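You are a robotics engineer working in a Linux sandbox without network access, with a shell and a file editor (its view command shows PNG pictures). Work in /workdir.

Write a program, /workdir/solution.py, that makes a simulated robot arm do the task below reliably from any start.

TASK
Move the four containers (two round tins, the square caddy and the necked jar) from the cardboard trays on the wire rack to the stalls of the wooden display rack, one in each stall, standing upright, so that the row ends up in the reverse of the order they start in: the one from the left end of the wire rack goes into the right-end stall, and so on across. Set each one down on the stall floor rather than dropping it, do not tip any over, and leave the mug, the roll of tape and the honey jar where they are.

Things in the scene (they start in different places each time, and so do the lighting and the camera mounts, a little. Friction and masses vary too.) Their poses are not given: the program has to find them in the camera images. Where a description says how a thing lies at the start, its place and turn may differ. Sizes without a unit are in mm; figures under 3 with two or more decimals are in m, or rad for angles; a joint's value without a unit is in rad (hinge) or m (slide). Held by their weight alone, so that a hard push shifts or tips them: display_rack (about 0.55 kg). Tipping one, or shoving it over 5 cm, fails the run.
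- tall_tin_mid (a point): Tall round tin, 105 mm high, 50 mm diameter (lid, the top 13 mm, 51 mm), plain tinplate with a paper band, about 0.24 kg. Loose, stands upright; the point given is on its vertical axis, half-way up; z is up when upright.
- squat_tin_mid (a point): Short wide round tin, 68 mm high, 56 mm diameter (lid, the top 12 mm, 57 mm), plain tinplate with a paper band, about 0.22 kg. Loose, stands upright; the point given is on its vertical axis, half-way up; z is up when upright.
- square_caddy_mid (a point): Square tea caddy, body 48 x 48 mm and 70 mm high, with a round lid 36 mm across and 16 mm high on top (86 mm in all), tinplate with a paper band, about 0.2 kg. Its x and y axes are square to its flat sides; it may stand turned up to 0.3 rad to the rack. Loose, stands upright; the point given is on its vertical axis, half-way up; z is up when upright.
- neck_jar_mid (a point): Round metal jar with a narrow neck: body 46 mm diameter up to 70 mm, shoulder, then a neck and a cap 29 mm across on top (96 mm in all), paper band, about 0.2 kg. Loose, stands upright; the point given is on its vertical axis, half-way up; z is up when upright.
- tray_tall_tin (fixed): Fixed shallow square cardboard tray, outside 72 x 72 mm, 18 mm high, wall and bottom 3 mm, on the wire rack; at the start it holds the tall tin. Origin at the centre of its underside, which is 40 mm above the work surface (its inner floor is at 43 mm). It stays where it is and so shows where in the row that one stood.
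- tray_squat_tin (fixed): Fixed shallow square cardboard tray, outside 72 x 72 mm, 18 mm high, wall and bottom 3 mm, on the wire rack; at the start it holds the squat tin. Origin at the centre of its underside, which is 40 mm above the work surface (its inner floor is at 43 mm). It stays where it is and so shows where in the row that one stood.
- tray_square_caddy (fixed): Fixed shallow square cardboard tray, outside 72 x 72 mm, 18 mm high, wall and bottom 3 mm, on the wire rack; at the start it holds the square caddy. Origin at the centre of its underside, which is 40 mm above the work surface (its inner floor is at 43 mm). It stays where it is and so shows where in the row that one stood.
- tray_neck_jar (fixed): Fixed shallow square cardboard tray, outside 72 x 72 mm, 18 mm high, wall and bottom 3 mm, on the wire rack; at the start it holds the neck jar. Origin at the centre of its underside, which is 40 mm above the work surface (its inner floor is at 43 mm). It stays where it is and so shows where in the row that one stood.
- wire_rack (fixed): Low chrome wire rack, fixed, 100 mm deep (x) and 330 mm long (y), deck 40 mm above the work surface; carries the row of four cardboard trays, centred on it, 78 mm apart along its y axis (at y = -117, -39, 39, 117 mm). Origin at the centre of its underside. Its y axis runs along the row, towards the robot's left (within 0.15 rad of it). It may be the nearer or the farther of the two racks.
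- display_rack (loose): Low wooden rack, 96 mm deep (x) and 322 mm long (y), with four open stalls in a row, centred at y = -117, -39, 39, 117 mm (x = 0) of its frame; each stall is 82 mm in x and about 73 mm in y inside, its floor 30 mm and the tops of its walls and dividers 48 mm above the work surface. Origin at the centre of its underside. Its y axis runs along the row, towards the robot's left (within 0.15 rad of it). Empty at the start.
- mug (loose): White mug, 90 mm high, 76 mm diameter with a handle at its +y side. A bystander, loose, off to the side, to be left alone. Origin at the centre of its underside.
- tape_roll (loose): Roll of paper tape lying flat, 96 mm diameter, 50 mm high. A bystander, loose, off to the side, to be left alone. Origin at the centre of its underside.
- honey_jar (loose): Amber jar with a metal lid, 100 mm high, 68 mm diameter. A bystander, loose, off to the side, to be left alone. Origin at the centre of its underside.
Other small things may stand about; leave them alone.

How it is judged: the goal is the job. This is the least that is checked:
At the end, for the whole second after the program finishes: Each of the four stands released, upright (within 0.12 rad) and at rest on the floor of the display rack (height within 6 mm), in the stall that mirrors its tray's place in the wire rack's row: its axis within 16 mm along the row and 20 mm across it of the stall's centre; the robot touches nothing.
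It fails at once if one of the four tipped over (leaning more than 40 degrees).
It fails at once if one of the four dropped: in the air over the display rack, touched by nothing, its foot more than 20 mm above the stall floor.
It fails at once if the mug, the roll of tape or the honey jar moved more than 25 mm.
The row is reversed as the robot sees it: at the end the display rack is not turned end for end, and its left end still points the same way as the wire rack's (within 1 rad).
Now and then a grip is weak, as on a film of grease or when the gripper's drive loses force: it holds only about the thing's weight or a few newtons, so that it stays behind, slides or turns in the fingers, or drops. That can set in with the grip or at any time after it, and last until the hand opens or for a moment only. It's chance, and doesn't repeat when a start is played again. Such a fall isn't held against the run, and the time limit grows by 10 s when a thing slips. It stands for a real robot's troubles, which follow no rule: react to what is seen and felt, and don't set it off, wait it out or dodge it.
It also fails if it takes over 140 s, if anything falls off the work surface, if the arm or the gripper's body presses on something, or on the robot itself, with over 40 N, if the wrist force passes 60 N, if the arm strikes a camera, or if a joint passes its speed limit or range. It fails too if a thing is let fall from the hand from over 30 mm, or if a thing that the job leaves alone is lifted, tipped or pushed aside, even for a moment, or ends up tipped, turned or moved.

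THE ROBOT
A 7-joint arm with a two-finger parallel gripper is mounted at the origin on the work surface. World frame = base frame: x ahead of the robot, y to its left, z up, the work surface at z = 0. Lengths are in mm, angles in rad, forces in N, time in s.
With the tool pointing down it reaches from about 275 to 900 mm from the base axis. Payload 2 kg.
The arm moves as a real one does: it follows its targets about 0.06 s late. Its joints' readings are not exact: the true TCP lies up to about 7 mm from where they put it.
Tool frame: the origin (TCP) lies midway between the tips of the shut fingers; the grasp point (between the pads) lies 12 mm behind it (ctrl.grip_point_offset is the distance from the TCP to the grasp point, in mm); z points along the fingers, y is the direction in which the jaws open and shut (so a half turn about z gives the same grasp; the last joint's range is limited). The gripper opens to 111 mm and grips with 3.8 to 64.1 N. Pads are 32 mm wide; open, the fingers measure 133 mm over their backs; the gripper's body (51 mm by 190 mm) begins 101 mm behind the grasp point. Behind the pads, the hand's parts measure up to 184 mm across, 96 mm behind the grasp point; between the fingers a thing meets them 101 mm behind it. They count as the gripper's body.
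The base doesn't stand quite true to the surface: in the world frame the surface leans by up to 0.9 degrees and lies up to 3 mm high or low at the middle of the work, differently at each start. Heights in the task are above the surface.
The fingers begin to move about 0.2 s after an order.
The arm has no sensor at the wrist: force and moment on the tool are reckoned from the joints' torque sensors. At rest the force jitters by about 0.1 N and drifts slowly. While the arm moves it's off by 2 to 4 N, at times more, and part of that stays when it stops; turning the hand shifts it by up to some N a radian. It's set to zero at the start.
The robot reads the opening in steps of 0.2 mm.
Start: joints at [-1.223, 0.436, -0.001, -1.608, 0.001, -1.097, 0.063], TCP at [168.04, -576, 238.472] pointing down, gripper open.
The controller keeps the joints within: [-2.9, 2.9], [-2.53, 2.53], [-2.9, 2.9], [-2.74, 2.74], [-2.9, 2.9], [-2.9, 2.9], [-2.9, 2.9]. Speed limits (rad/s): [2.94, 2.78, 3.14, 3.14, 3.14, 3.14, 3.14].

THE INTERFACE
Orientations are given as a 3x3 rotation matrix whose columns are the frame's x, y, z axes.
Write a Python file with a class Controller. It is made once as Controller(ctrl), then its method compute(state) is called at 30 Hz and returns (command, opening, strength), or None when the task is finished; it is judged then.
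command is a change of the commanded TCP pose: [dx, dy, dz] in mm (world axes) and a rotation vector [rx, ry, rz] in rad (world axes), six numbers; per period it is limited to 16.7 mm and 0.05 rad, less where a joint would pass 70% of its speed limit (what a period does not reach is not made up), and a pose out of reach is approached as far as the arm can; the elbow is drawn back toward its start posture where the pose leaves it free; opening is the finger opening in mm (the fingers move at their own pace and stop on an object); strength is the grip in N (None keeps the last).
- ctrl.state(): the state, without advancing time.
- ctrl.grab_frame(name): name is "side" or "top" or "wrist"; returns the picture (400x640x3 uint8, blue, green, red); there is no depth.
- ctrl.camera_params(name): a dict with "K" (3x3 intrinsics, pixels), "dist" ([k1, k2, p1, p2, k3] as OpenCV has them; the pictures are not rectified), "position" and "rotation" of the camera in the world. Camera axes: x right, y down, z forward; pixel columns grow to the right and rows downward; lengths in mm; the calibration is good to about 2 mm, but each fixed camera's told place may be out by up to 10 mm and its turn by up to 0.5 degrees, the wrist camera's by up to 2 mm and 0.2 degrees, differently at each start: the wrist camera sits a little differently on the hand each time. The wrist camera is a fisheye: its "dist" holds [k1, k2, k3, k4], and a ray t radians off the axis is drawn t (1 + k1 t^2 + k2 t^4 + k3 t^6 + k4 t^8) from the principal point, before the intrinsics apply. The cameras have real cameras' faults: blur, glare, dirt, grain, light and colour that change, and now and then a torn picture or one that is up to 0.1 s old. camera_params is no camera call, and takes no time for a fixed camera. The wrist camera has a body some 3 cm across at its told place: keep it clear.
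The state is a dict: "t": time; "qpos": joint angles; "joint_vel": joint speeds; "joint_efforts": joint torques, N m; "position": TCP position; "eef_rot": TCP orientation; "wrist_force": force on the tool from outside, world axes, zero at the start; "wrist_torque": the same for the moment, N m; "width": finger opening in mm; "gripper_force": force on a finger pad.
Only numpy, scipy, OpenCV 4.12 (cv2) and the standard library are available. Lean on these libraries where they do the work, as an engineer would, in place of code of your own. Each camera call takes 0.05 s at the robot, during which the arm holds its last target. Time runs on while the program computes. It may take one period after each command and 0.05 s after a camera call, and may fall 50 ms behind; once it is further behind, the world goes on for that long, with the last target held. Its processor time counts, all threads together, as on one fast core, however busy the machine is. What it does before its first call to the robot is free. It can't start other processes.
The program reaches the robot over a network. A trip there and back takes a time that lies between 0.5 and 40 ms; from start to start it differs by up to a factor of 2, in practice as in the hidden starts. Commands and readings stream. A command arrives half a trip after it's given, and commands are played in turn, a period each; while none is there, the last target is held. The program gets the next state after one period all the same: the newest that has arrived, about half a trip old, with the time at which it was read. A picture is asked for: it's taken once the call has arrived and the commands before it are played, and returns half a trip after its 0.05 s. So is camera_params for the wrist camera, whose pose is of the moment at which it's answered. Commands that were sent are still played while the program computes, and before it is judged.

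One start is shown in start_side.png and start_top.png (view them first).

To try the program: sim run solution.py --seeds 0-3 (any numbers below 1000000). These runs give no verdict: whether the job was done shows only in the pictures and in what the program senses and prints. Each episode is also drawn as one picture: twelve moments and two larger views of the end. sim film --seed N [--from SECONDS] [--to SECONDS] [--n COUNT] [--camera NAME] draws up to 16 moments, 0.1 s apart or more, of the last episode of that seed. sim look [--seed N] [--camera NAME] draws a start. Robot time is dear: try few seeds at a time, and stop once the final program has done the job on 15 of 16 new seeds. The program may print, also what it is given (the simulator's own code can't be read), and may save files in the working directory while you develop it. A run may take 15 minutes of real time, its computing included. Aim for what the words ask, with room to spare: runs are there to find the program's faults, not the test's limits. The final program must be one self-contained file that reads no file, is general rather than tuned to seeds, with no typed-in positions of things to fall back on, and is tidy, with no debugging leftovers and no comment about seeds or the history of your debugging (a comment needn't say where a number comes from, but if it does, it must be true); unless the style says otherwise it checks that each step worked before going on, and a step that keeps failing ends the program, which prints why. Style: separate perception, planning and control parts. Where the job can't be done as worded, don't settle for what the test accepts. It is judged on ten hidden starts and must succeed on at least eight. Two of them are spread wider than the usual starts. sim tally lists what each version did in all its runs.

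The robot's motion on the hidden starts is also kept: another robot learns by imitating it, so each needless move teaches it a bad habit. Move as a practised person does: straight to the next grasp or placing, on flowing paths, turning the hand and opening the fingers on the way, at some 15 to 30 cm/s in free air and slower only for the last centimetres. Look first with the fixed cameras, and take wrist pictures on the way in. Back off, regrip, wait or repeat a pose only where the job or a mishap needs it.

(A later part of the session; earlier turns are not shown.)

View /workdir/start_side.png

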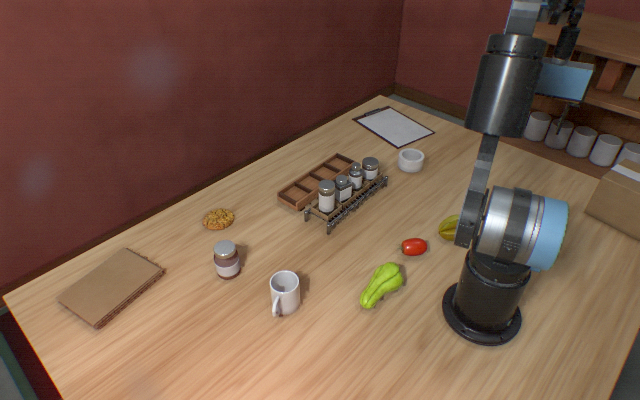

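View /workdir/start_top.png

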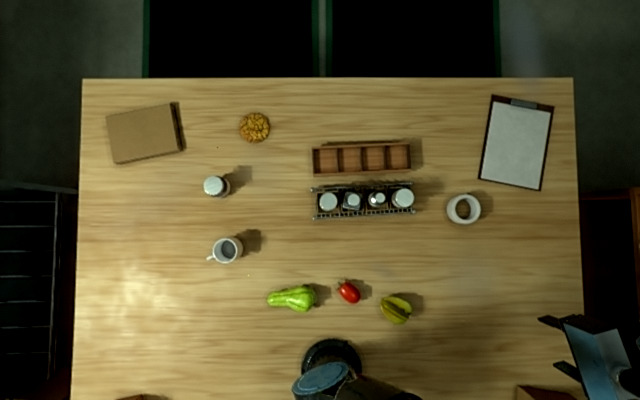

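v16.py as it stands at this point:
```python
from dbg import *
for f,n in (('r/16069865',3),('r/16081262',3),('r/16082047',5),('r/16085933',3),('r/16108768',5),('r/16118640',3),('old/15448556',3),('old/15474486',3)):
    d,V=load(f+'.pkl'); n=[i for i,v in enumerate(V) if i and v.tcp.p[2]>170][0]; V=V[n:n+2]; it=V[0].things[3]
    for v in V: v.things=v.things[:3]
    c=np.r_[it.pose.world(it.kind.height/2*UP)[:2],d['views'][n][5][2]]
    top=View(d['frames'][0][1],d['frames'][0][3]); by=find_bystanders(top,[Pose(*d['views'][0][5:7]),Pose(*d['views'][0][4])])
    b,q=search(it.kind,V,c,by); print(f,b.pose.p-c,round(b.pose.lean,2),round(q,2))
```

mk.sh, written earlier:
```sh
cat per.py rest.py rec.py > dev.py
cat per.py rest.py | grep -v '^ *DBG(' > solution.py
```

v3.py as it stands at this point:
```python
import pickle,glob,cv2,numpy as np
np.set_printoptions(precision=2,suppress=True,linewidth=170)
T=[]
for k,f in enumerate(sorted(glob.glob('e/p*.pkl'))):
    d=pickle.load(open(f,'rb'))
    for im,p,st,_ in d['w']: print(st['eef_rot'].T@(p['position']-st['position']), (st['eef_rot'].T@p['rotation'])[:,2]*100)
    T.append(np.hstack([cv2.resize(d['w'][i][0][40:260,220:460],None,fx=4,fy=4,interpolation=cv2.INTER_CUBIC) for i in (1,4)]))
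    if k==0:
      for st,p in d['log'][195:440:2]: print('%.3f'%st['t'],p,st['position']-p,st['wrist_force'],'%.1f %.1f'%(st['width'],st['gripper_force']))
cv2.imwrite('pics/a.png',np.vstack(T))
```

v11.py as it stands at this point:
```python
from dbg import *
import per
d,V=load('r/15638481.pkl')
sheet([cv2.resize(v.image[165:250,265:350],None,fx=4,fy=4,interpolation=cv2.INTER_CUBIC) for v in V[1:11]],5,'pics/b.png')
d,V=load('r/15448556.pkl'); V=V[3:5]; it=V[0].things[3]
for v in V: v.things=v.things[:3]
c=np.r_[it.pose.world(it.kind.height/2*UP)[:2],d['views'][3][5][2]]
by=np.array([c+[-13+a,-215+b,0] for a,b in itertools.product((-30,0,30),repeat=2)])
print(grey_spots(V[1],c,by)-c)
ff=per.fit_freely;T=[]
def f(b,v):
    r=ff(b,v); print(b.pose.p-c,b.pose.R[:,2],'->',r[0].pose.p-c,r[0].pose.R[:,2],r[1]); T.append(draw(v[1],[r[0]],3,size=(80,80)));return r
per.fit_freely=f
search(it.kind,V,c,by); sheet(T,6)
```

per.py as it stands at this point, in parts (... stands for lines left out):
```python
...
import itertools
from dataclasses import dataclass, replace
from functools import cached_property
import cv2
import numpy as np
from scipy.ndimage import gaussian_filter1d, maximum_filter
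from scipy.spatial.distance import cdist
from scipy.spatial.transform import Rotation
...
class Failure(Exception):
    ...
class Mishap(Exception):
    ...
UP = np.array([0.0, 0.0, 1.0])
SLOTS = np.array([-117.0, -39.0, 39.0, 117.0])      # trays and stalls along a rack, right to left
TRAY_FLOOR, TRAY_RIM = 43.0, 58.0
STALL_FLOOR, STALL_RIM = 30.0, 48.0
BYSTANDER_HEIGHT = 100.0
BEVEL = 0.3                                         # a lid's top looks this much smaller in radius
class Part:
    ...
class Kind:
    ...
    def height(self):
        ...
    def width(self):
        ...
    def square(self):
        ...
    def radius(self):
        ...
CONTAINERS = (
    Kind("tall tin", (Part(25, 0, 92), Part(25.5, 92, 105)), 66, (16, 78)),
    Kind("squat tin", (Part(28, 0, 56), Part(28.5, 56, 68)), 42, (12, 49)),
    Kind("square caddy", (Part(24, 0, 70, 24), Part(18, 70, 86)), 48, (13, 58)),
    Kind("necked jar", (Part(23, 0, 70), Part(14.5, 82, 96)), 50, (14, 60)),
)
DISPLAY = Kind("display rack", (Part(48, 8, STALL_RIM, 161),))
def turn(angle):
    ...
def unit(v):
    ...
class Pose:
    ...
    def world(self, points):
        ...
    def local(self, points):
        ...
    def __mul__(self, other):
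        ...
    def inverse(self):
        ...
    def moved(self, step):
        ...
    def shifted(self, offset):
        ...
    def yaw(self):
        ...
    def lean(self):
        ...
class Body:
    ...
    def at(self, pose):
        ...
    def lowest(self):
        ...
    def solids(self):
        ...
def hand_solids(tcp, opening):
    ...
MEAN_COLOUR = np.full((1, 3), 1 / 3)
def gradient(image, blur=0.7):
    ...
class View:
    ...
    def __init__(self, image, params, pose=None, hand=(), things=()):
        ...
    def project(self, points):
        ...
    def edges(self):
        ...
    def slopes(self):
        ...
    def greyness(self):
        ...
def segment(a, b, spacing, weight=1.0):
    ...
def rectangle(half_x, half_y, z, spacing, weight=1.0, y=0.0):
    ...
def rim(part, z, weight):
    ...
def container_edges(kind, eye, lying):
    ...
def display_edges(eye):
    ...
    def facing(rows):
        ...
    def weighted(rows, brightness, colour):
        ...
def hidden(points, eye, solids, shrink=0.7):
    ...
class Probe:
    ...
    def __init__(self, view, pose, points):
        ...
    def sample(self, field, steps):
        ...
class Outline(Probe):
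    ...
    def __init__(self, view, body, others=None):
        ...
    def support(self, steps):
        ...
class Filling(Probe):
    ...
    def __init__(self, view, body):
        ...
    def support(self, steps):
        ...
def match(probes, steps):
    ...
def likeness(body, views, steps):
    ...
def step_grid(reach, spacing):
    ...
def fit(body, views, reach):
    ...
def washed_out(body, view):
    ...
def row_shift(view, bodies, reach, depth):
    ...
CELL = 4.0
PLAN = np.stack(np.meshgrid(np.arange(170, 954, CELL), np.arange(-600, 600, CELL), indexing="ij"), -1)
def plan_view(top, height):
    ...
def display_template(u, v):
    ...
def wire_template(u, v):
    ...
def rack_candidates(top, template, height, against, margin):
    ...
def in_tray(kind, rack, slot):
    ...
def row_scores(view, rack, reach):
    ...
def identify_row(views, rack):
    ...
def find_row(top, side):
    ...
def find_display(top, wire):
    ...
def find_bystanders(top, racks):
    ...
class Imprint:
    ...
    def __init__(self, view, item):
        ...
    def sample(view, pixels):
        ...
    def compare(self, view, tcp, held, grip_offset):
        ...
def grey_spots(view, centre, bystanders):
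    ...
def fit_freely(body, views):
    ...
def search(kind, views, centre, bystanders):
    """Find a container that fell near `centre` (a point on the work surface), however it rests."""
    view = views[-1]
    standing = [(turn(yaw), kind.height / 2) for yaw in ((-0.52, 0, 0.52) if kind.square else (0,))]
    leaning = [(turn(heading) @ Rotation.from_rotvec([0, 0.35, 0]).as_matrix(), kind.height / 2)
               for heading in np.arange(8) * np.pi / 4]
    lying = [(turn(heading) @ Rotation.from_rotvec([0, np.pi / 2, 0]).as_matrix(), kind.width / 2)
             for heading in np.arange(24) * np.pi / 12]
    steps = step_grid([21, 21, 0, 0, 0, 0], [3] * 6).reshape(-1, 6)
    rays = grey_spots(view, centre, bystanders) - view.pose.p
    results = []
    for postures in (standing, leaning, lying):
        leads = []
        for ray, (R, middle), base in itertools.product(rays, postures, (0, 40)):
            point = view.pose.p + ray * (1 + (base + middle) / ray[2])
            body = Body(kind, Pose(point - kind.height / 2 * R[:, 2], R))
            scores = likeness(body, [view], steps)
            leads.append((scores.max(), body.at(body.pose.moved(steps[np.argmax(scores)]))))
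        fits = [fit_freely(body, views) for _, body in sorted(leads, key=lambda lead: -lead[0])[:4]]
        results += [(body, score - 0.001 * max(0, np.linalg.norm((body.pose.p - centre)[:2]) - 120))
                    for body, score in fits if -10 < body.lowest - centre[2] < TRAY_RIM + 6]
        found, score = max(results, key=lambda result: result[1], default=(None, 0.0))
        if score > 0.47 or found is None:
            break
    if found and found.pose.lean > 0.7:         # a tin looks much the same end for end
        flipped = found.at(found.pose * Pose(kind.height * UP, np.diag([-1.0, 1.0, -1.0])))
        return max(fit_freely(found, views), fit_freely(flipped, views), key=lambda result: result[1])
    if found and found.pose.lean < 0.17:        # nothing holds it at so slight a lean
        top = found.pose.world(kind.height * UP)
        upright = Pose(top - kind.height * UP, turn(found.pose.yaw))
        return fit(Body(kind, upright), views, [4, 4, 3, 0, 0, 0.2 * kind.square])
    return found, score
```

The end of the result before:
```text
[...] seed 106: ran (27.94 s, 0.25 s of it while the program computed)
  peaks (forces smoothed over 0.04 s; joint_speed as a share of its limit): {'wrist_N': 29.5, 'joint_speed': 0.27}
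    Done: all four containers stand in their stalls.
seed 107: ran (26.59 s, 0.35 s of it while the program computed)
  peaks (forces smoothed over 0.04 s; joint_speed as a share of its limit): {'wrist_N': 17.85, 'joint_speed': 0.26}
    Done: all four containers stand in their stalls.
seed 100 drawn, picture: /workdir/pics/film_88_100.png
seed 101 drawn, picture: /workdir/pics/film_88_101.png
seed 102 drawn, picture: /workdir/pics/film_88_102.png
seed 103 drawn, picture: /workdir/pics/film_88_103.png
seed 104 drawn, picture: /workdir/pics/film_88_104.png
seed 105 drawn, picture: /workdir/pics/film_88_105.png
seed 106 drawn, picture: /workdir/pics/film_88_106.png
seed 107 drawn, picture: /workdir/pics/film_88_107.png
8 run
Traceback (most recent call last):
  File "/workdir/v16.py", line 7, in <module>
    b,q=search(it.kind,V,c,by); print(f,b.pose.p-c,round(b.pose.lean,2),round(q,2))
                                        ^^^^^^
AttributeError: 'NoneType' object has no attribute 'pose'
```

```bash
cd /workdir; sed -i 's/if score > 0.47 or found is None:/if score > 0.47:/' per.py; sh mk.sh; python3 v16.py | tail -2; cat > ends.py <<'E'
import cv2,glob,sys,numpy as np
T=[]
for s in range(int(sys.argv[1]),int(sys.argv[2])+1):
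    im=cv2.imread(sorted(glob.glob(f'pics/film_*_{s}.png'))[-1])
    a=cv2.resize(im[55:175,40:220],(390,260),interpolation=cv2.INTER_CUBIC); b=cv2.resize(im[505:625,940:1120],(390,260),interpolation=cv2.INTER_CUBIC); c=im[690:950,230:390]
    T.append(np.hstack([a,b,c]))
cv2.imwrite('pics/a.png',np.vstack([np.hstack(T[i:i+2]) for i in range(0,len(T),2)]))
import pickle
d=pickle.load(open('old/16047528.pkl','rb')); P=np.array([l[0]['position'] for l in d['log']]); t=np.array([l[0]['t'] for l in d['log']]); v=np.linalg.norm(np.diff(P,axis=0),axis=1)/np.diff(t)
im=np.full((700,1800,3),255,'u1')
for pts,col in ((np.c_[t[1:]*65,340-v],(0,0,0)),(np.c_[t*65,740-P[:,2]*1.5],(200,0,0))): cv2.polylines(im,[pts.astype('i4')],False,col,1,cv2.LINE_AA)
cv2.imwrite('pics/b.png',im)
E
python3 ends.py 100 107
```

View /workdir/pics/a.png

View /workdir/pics/b.png

```text
old/15448556 [-26.41  67.9   19.68] 1.35 0.33
old/15474486 [-47.61  61.86  17.92] 1.48 0.29
```

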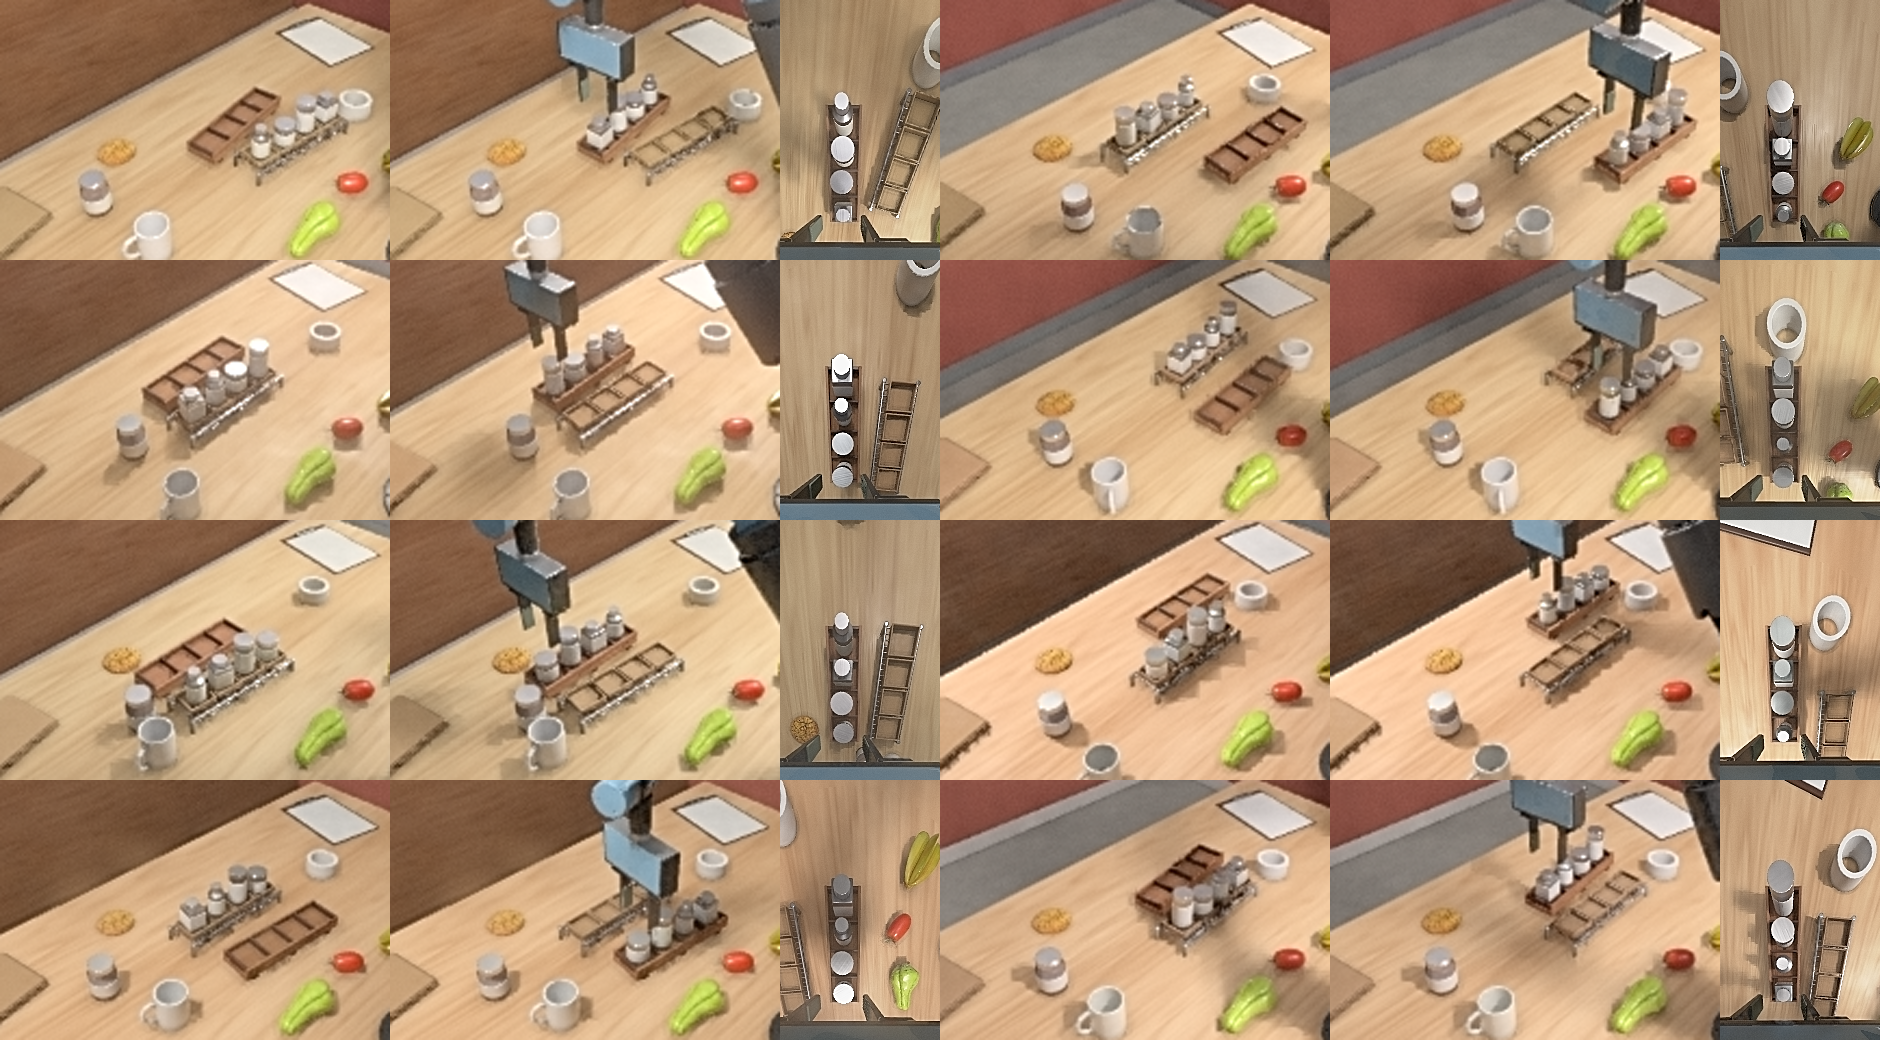

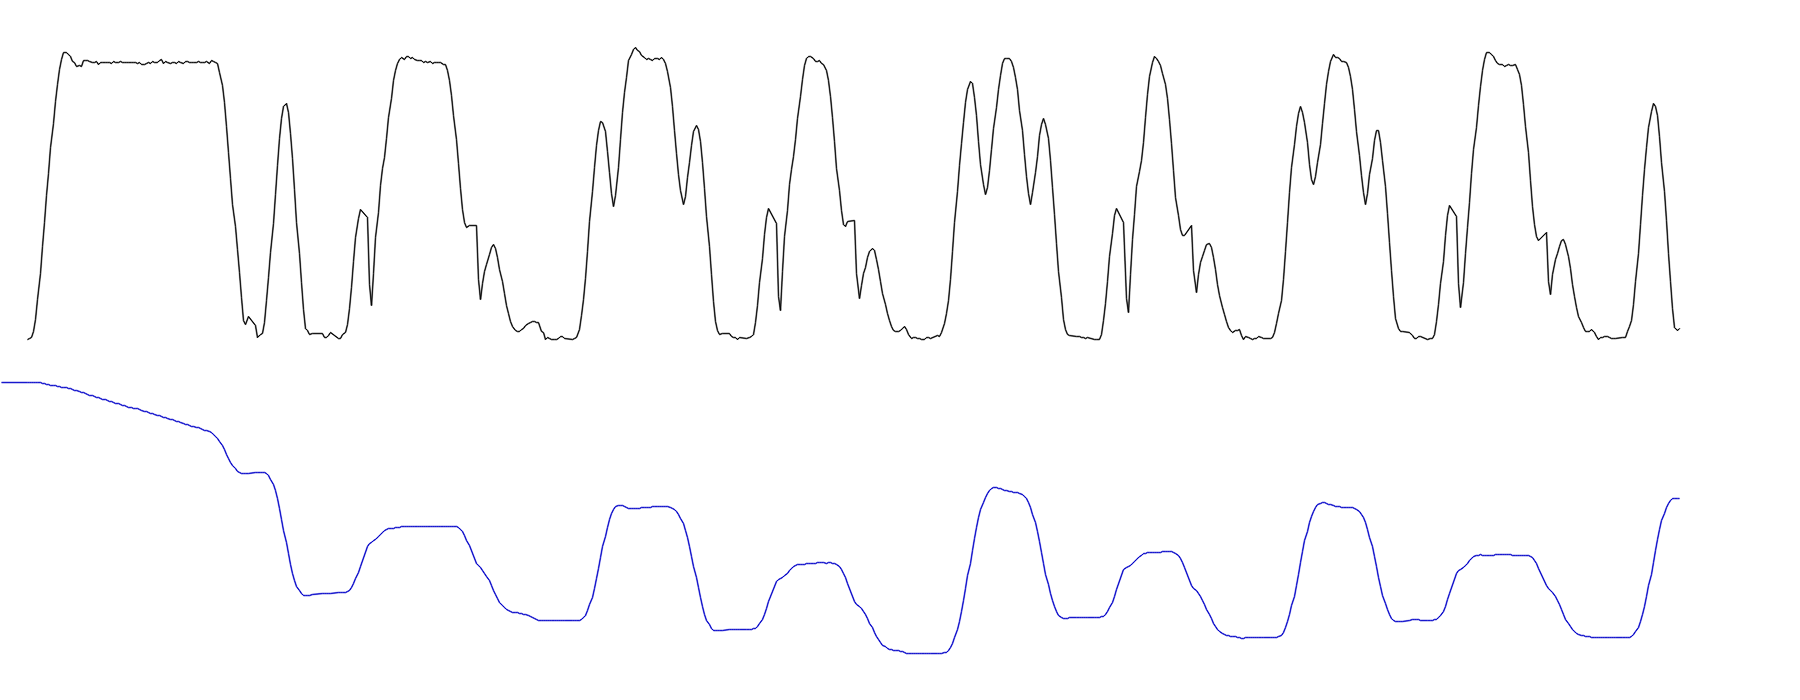

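```bash
cd /workdir; sim run solution.py --seeds 200-215 | grep -v -e printed -e drawn | sed 's/(forces.*limit)//'; python3 ends.py 200 207; cp pics/a.png pics/e1.png; python3 ends.py 208 215; sim tally | tail -12
```

View /workdir/pics/e1.png

View /workdir/pics/a.png

```text
seed 200: ran (28.04 s, 0.22 s of it while the program computed)
  peaks : {'wrist_N': 19.27, 'joint_speed': 0.3}
    Done: all four containers stand in their stalls.
seed 201: ran (26.67 s, 0.22 s of it while the program computed)
  peaks : {'wrist_N': 17.76, 'joint_speed': 0.25}
    Done: all four containers stand in their stalls.
seed 202: ran (26.56 s, 0.28 s of it while the program computed)
  peaks : {'wrist_N': 19.41, 'joint_speed': 0.26}
    Done: all four containers stand in their stalls.
seed 203: ran (28.57 s, 0.23 s of it while the program computed)
  peaks : {'wrist_N': 18.48, 'joint_speed': 0.3}
    Done: all four containers stand in their stalls.
seed 204: ran (27.46 s, 0.18 s of it while the program computed)
  peaks : {'wrist_N': 15.81, 'joint_speed': 0.26}
    Done: all four containers stand in their stalls.
seed 205: ran (29.57 s, 0.2 s of it while the program computed)
  peaks : {'wrist_N': 25.2, 'joint_speed': 0.29}
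    The square caddy slipped in the fingers.
    Done: all four containers stand in their stalls.
seed 206: ran (27.14 s, 0.44 s of it while the program computed)
  peaks : {'wrist_N': 16.76, 'joint_speed': 0.27}
    Done: all four containers stand in their stalls.
seed 207: ran (27.7 s, 0.27 s of it while the program computed)
  peaks : {'wrist_N': 19.38, 'joint_speed': 0.29}
    Done: all four containers stand in their stalls.
seed 208: ran (26.87 s, 0.31 s of it while the program computed)
  peaks : {'wrist_N': 16.16, 'joint_speed': 0.29}
    Done: all four containers stand in their stalls.
seed 209: ran (28.53 s, 0.28 s of it while the program computed)
  peaks : {'wrist_N': 24.23, 'joint_speed': 0.25}
    Done: all four containers stand in their stalls.
seed 210: ran (28.72 s, 0.44 s of it while the program computed)
  peaks : {'wrist_N': 26.32, 'joint_speed': 0.26}
    Done: all four containers stand in their stalls.
seed 211: ran (27.81 s, 0.22 s of it while the program computed)
  peaks : {'wrist_N': 16.23, 'joint_speed': 0.24}
    Done: all four containers stand in their stalls.
seed 212: ran (29.15 s, 0.51 s of it while the program computed)
  peaks : {'wrist_N': 27.0, 'joint_speed': 0.23}
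    Done: all four containers stand in their stalls.
seed 213: ran (29.31 s, 0.42 s of it while the program computed)
  peaks : {'wrist_N': 30.37, 'joint_speed': 0.26}
    Done: all four containers stand in their stalls.
seed 214: ran (29.18 s, 0.38 s of it while the program computed)
  peaks : {'wrist_N': 15.82, 'joint_speed': 0.29}
    Done: all four containers stand in their stalls.
seed 215: ran (26.72 s, 0.19 s of it while the program computed)
  peaks : {'wrist_N': 16.67, 'joint_speed': 0.24}
    The tall tin slipped in the fingers.
    Done: all four containers stand in their stalls.
16 run
version 3, probe2.py: 2 runs, on seeds 0-1; peak wrist force 15 N, highest fall 0 mm, largest shift of a thing to be left alone 0 mm
version 4, p3.py: 12 runs, on seeds 2-13; peak wrist force 2 N, highest fall 0 mm, largest shift of a thing to be left alone 0 mm
version 5, dev.py: 3 runs, on seeds 0-2; peak wrist force 49 N, highest fall 0 mm, largest shift of a thing to be left alone 0 mm
version 6, dev.py: 8 runs, on seeds 3-10; peak wrist force 25 N, highest fall 0 mm, largest shift of a thing to be left alone 0 mm
version 7, devi.py: 6 runs, on seeds 11-16; peak wrist force 18 N, highest fall 28 mm, largest shift of a thing to be left alone 0 mm
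version 8, devi.py: 6 runs, on seeds 12-17; peak wrist force 27 N, highest fall 47 mm, largest shift of a thing to be left alone 0 mm
version 9, devi.py: 4 runs, on seeds 13-16; peak wrist force 28 N, highest fall 1 mm, largest shift of a thing to be left alone 0 mm
version 10, dev.py: 8 runs, on seeds 20-27; peak wrist force 28 N, highest fall 0 mm, largest shift of a thing to be left alone 0 mm
version 11, dev.py: 1 runs, on seeds 24; peak wrist force 26 N, highest fall 0 mm, largest shift of a thing to be left alone 0 mm
version 12, devi.py: 6 runs, on seeds 28-33; peak wrist force 25 N, highest fall 64 mm, largest shift of a thing to be left alone 0 mm
version 13, solution.py: 8 runs, on seeds 100-107; peak wrist force 30 N, highest fall 0 mm, largest shift of a thing to be left alone 0 mm
version 14, solution.py as it stands: 16 runs, on seeds 200-215; peak wrist force 30 N, highest fall 0 mm, largest shift of a thing to be left alone 0 mm
```

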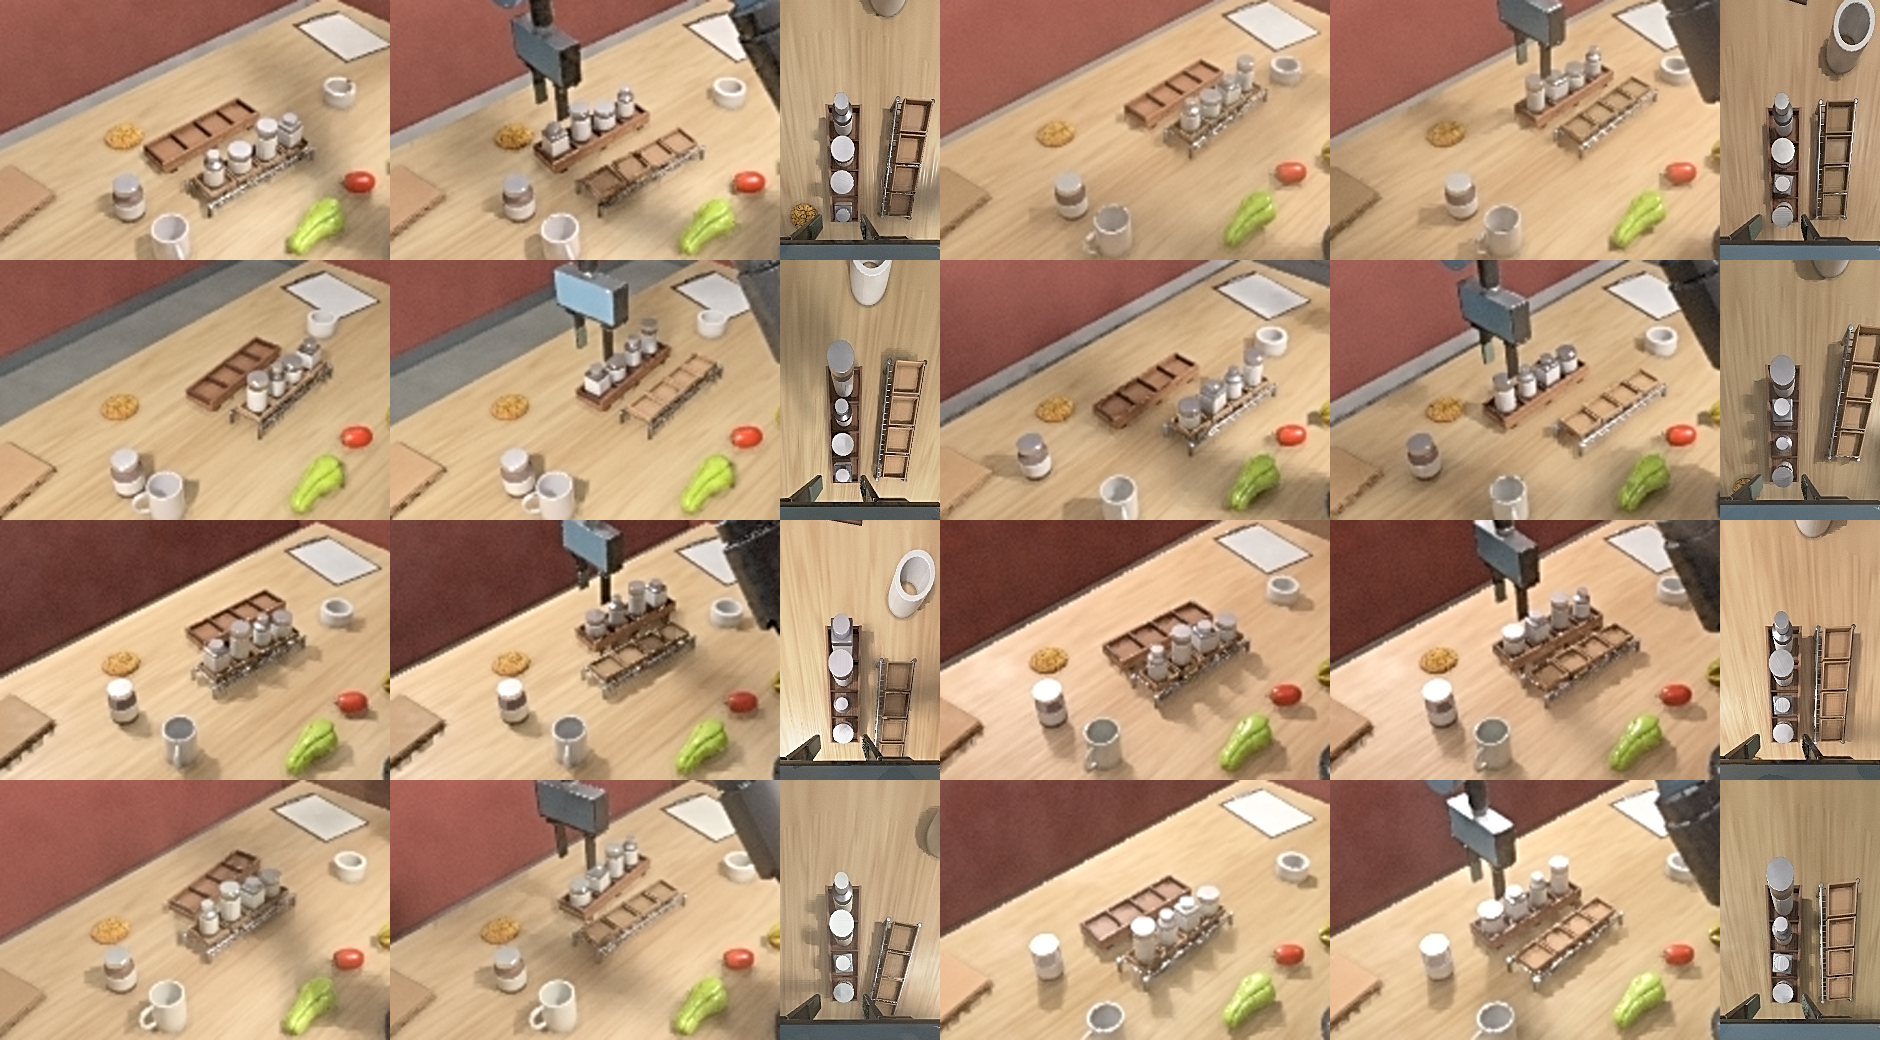

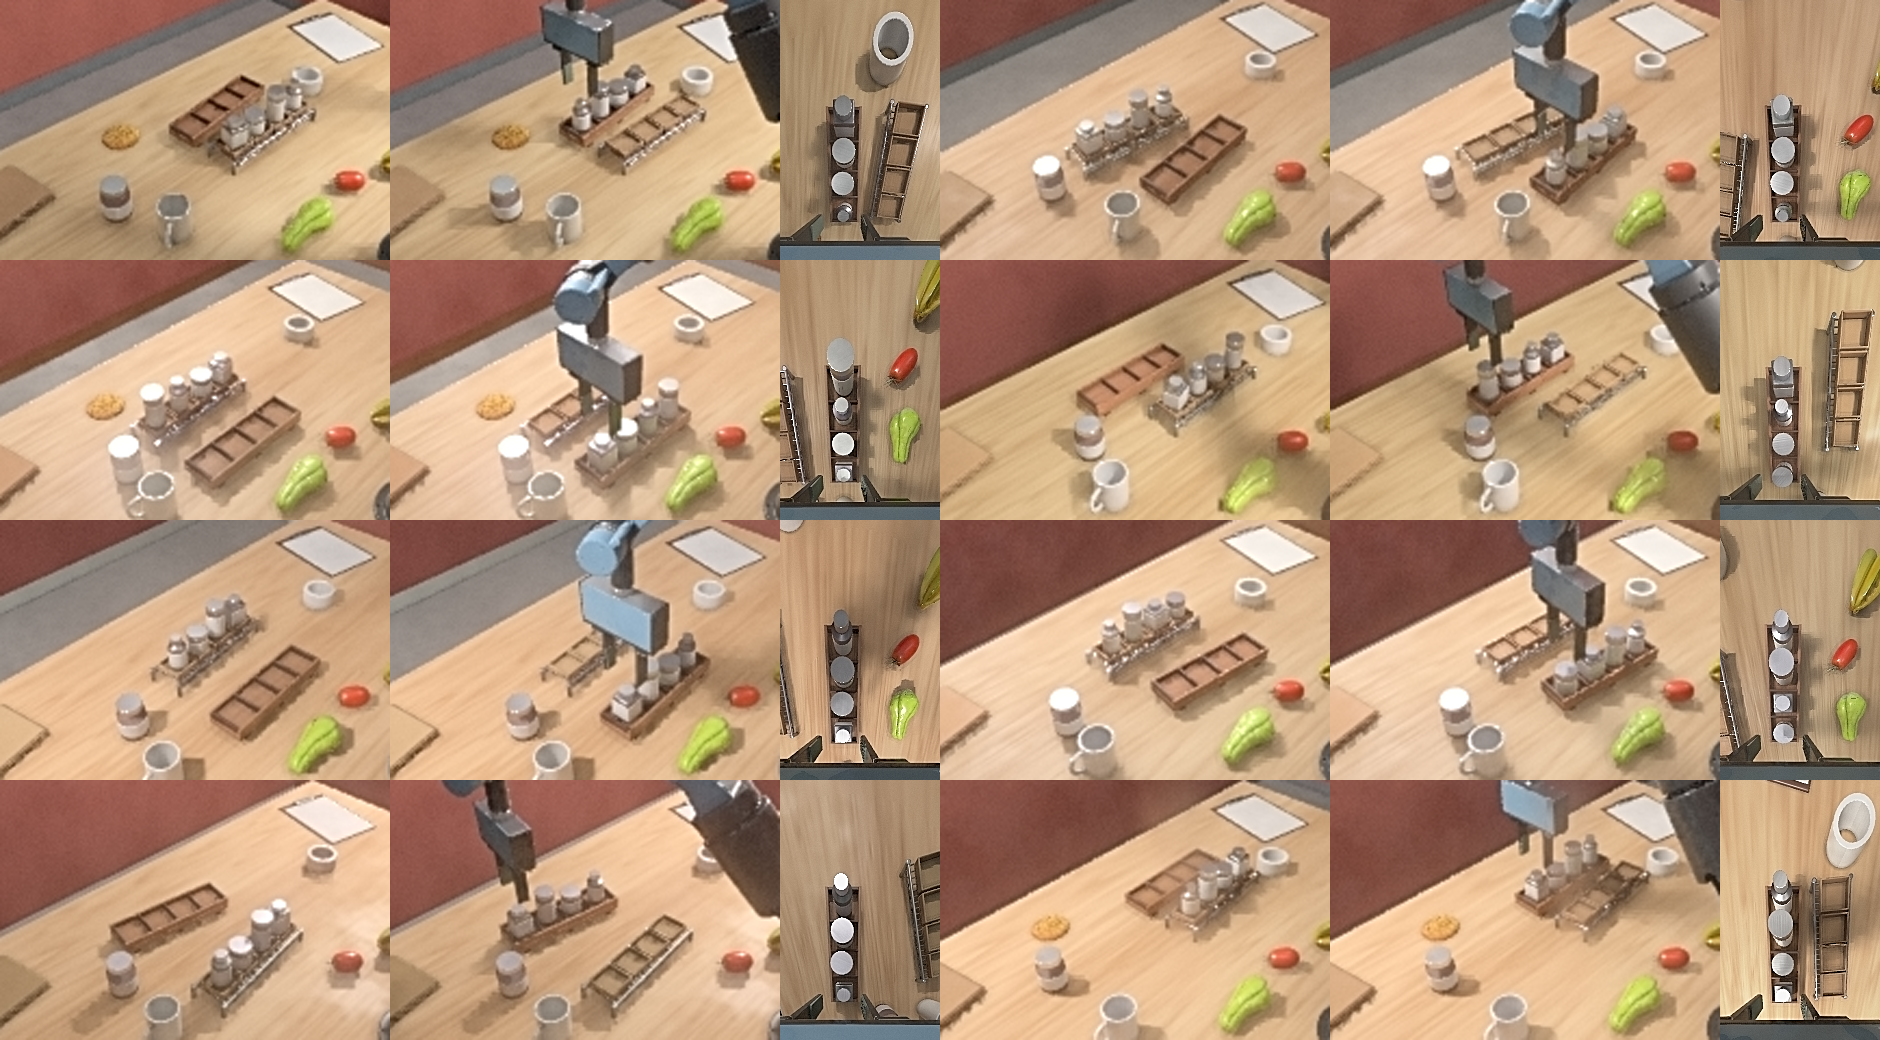

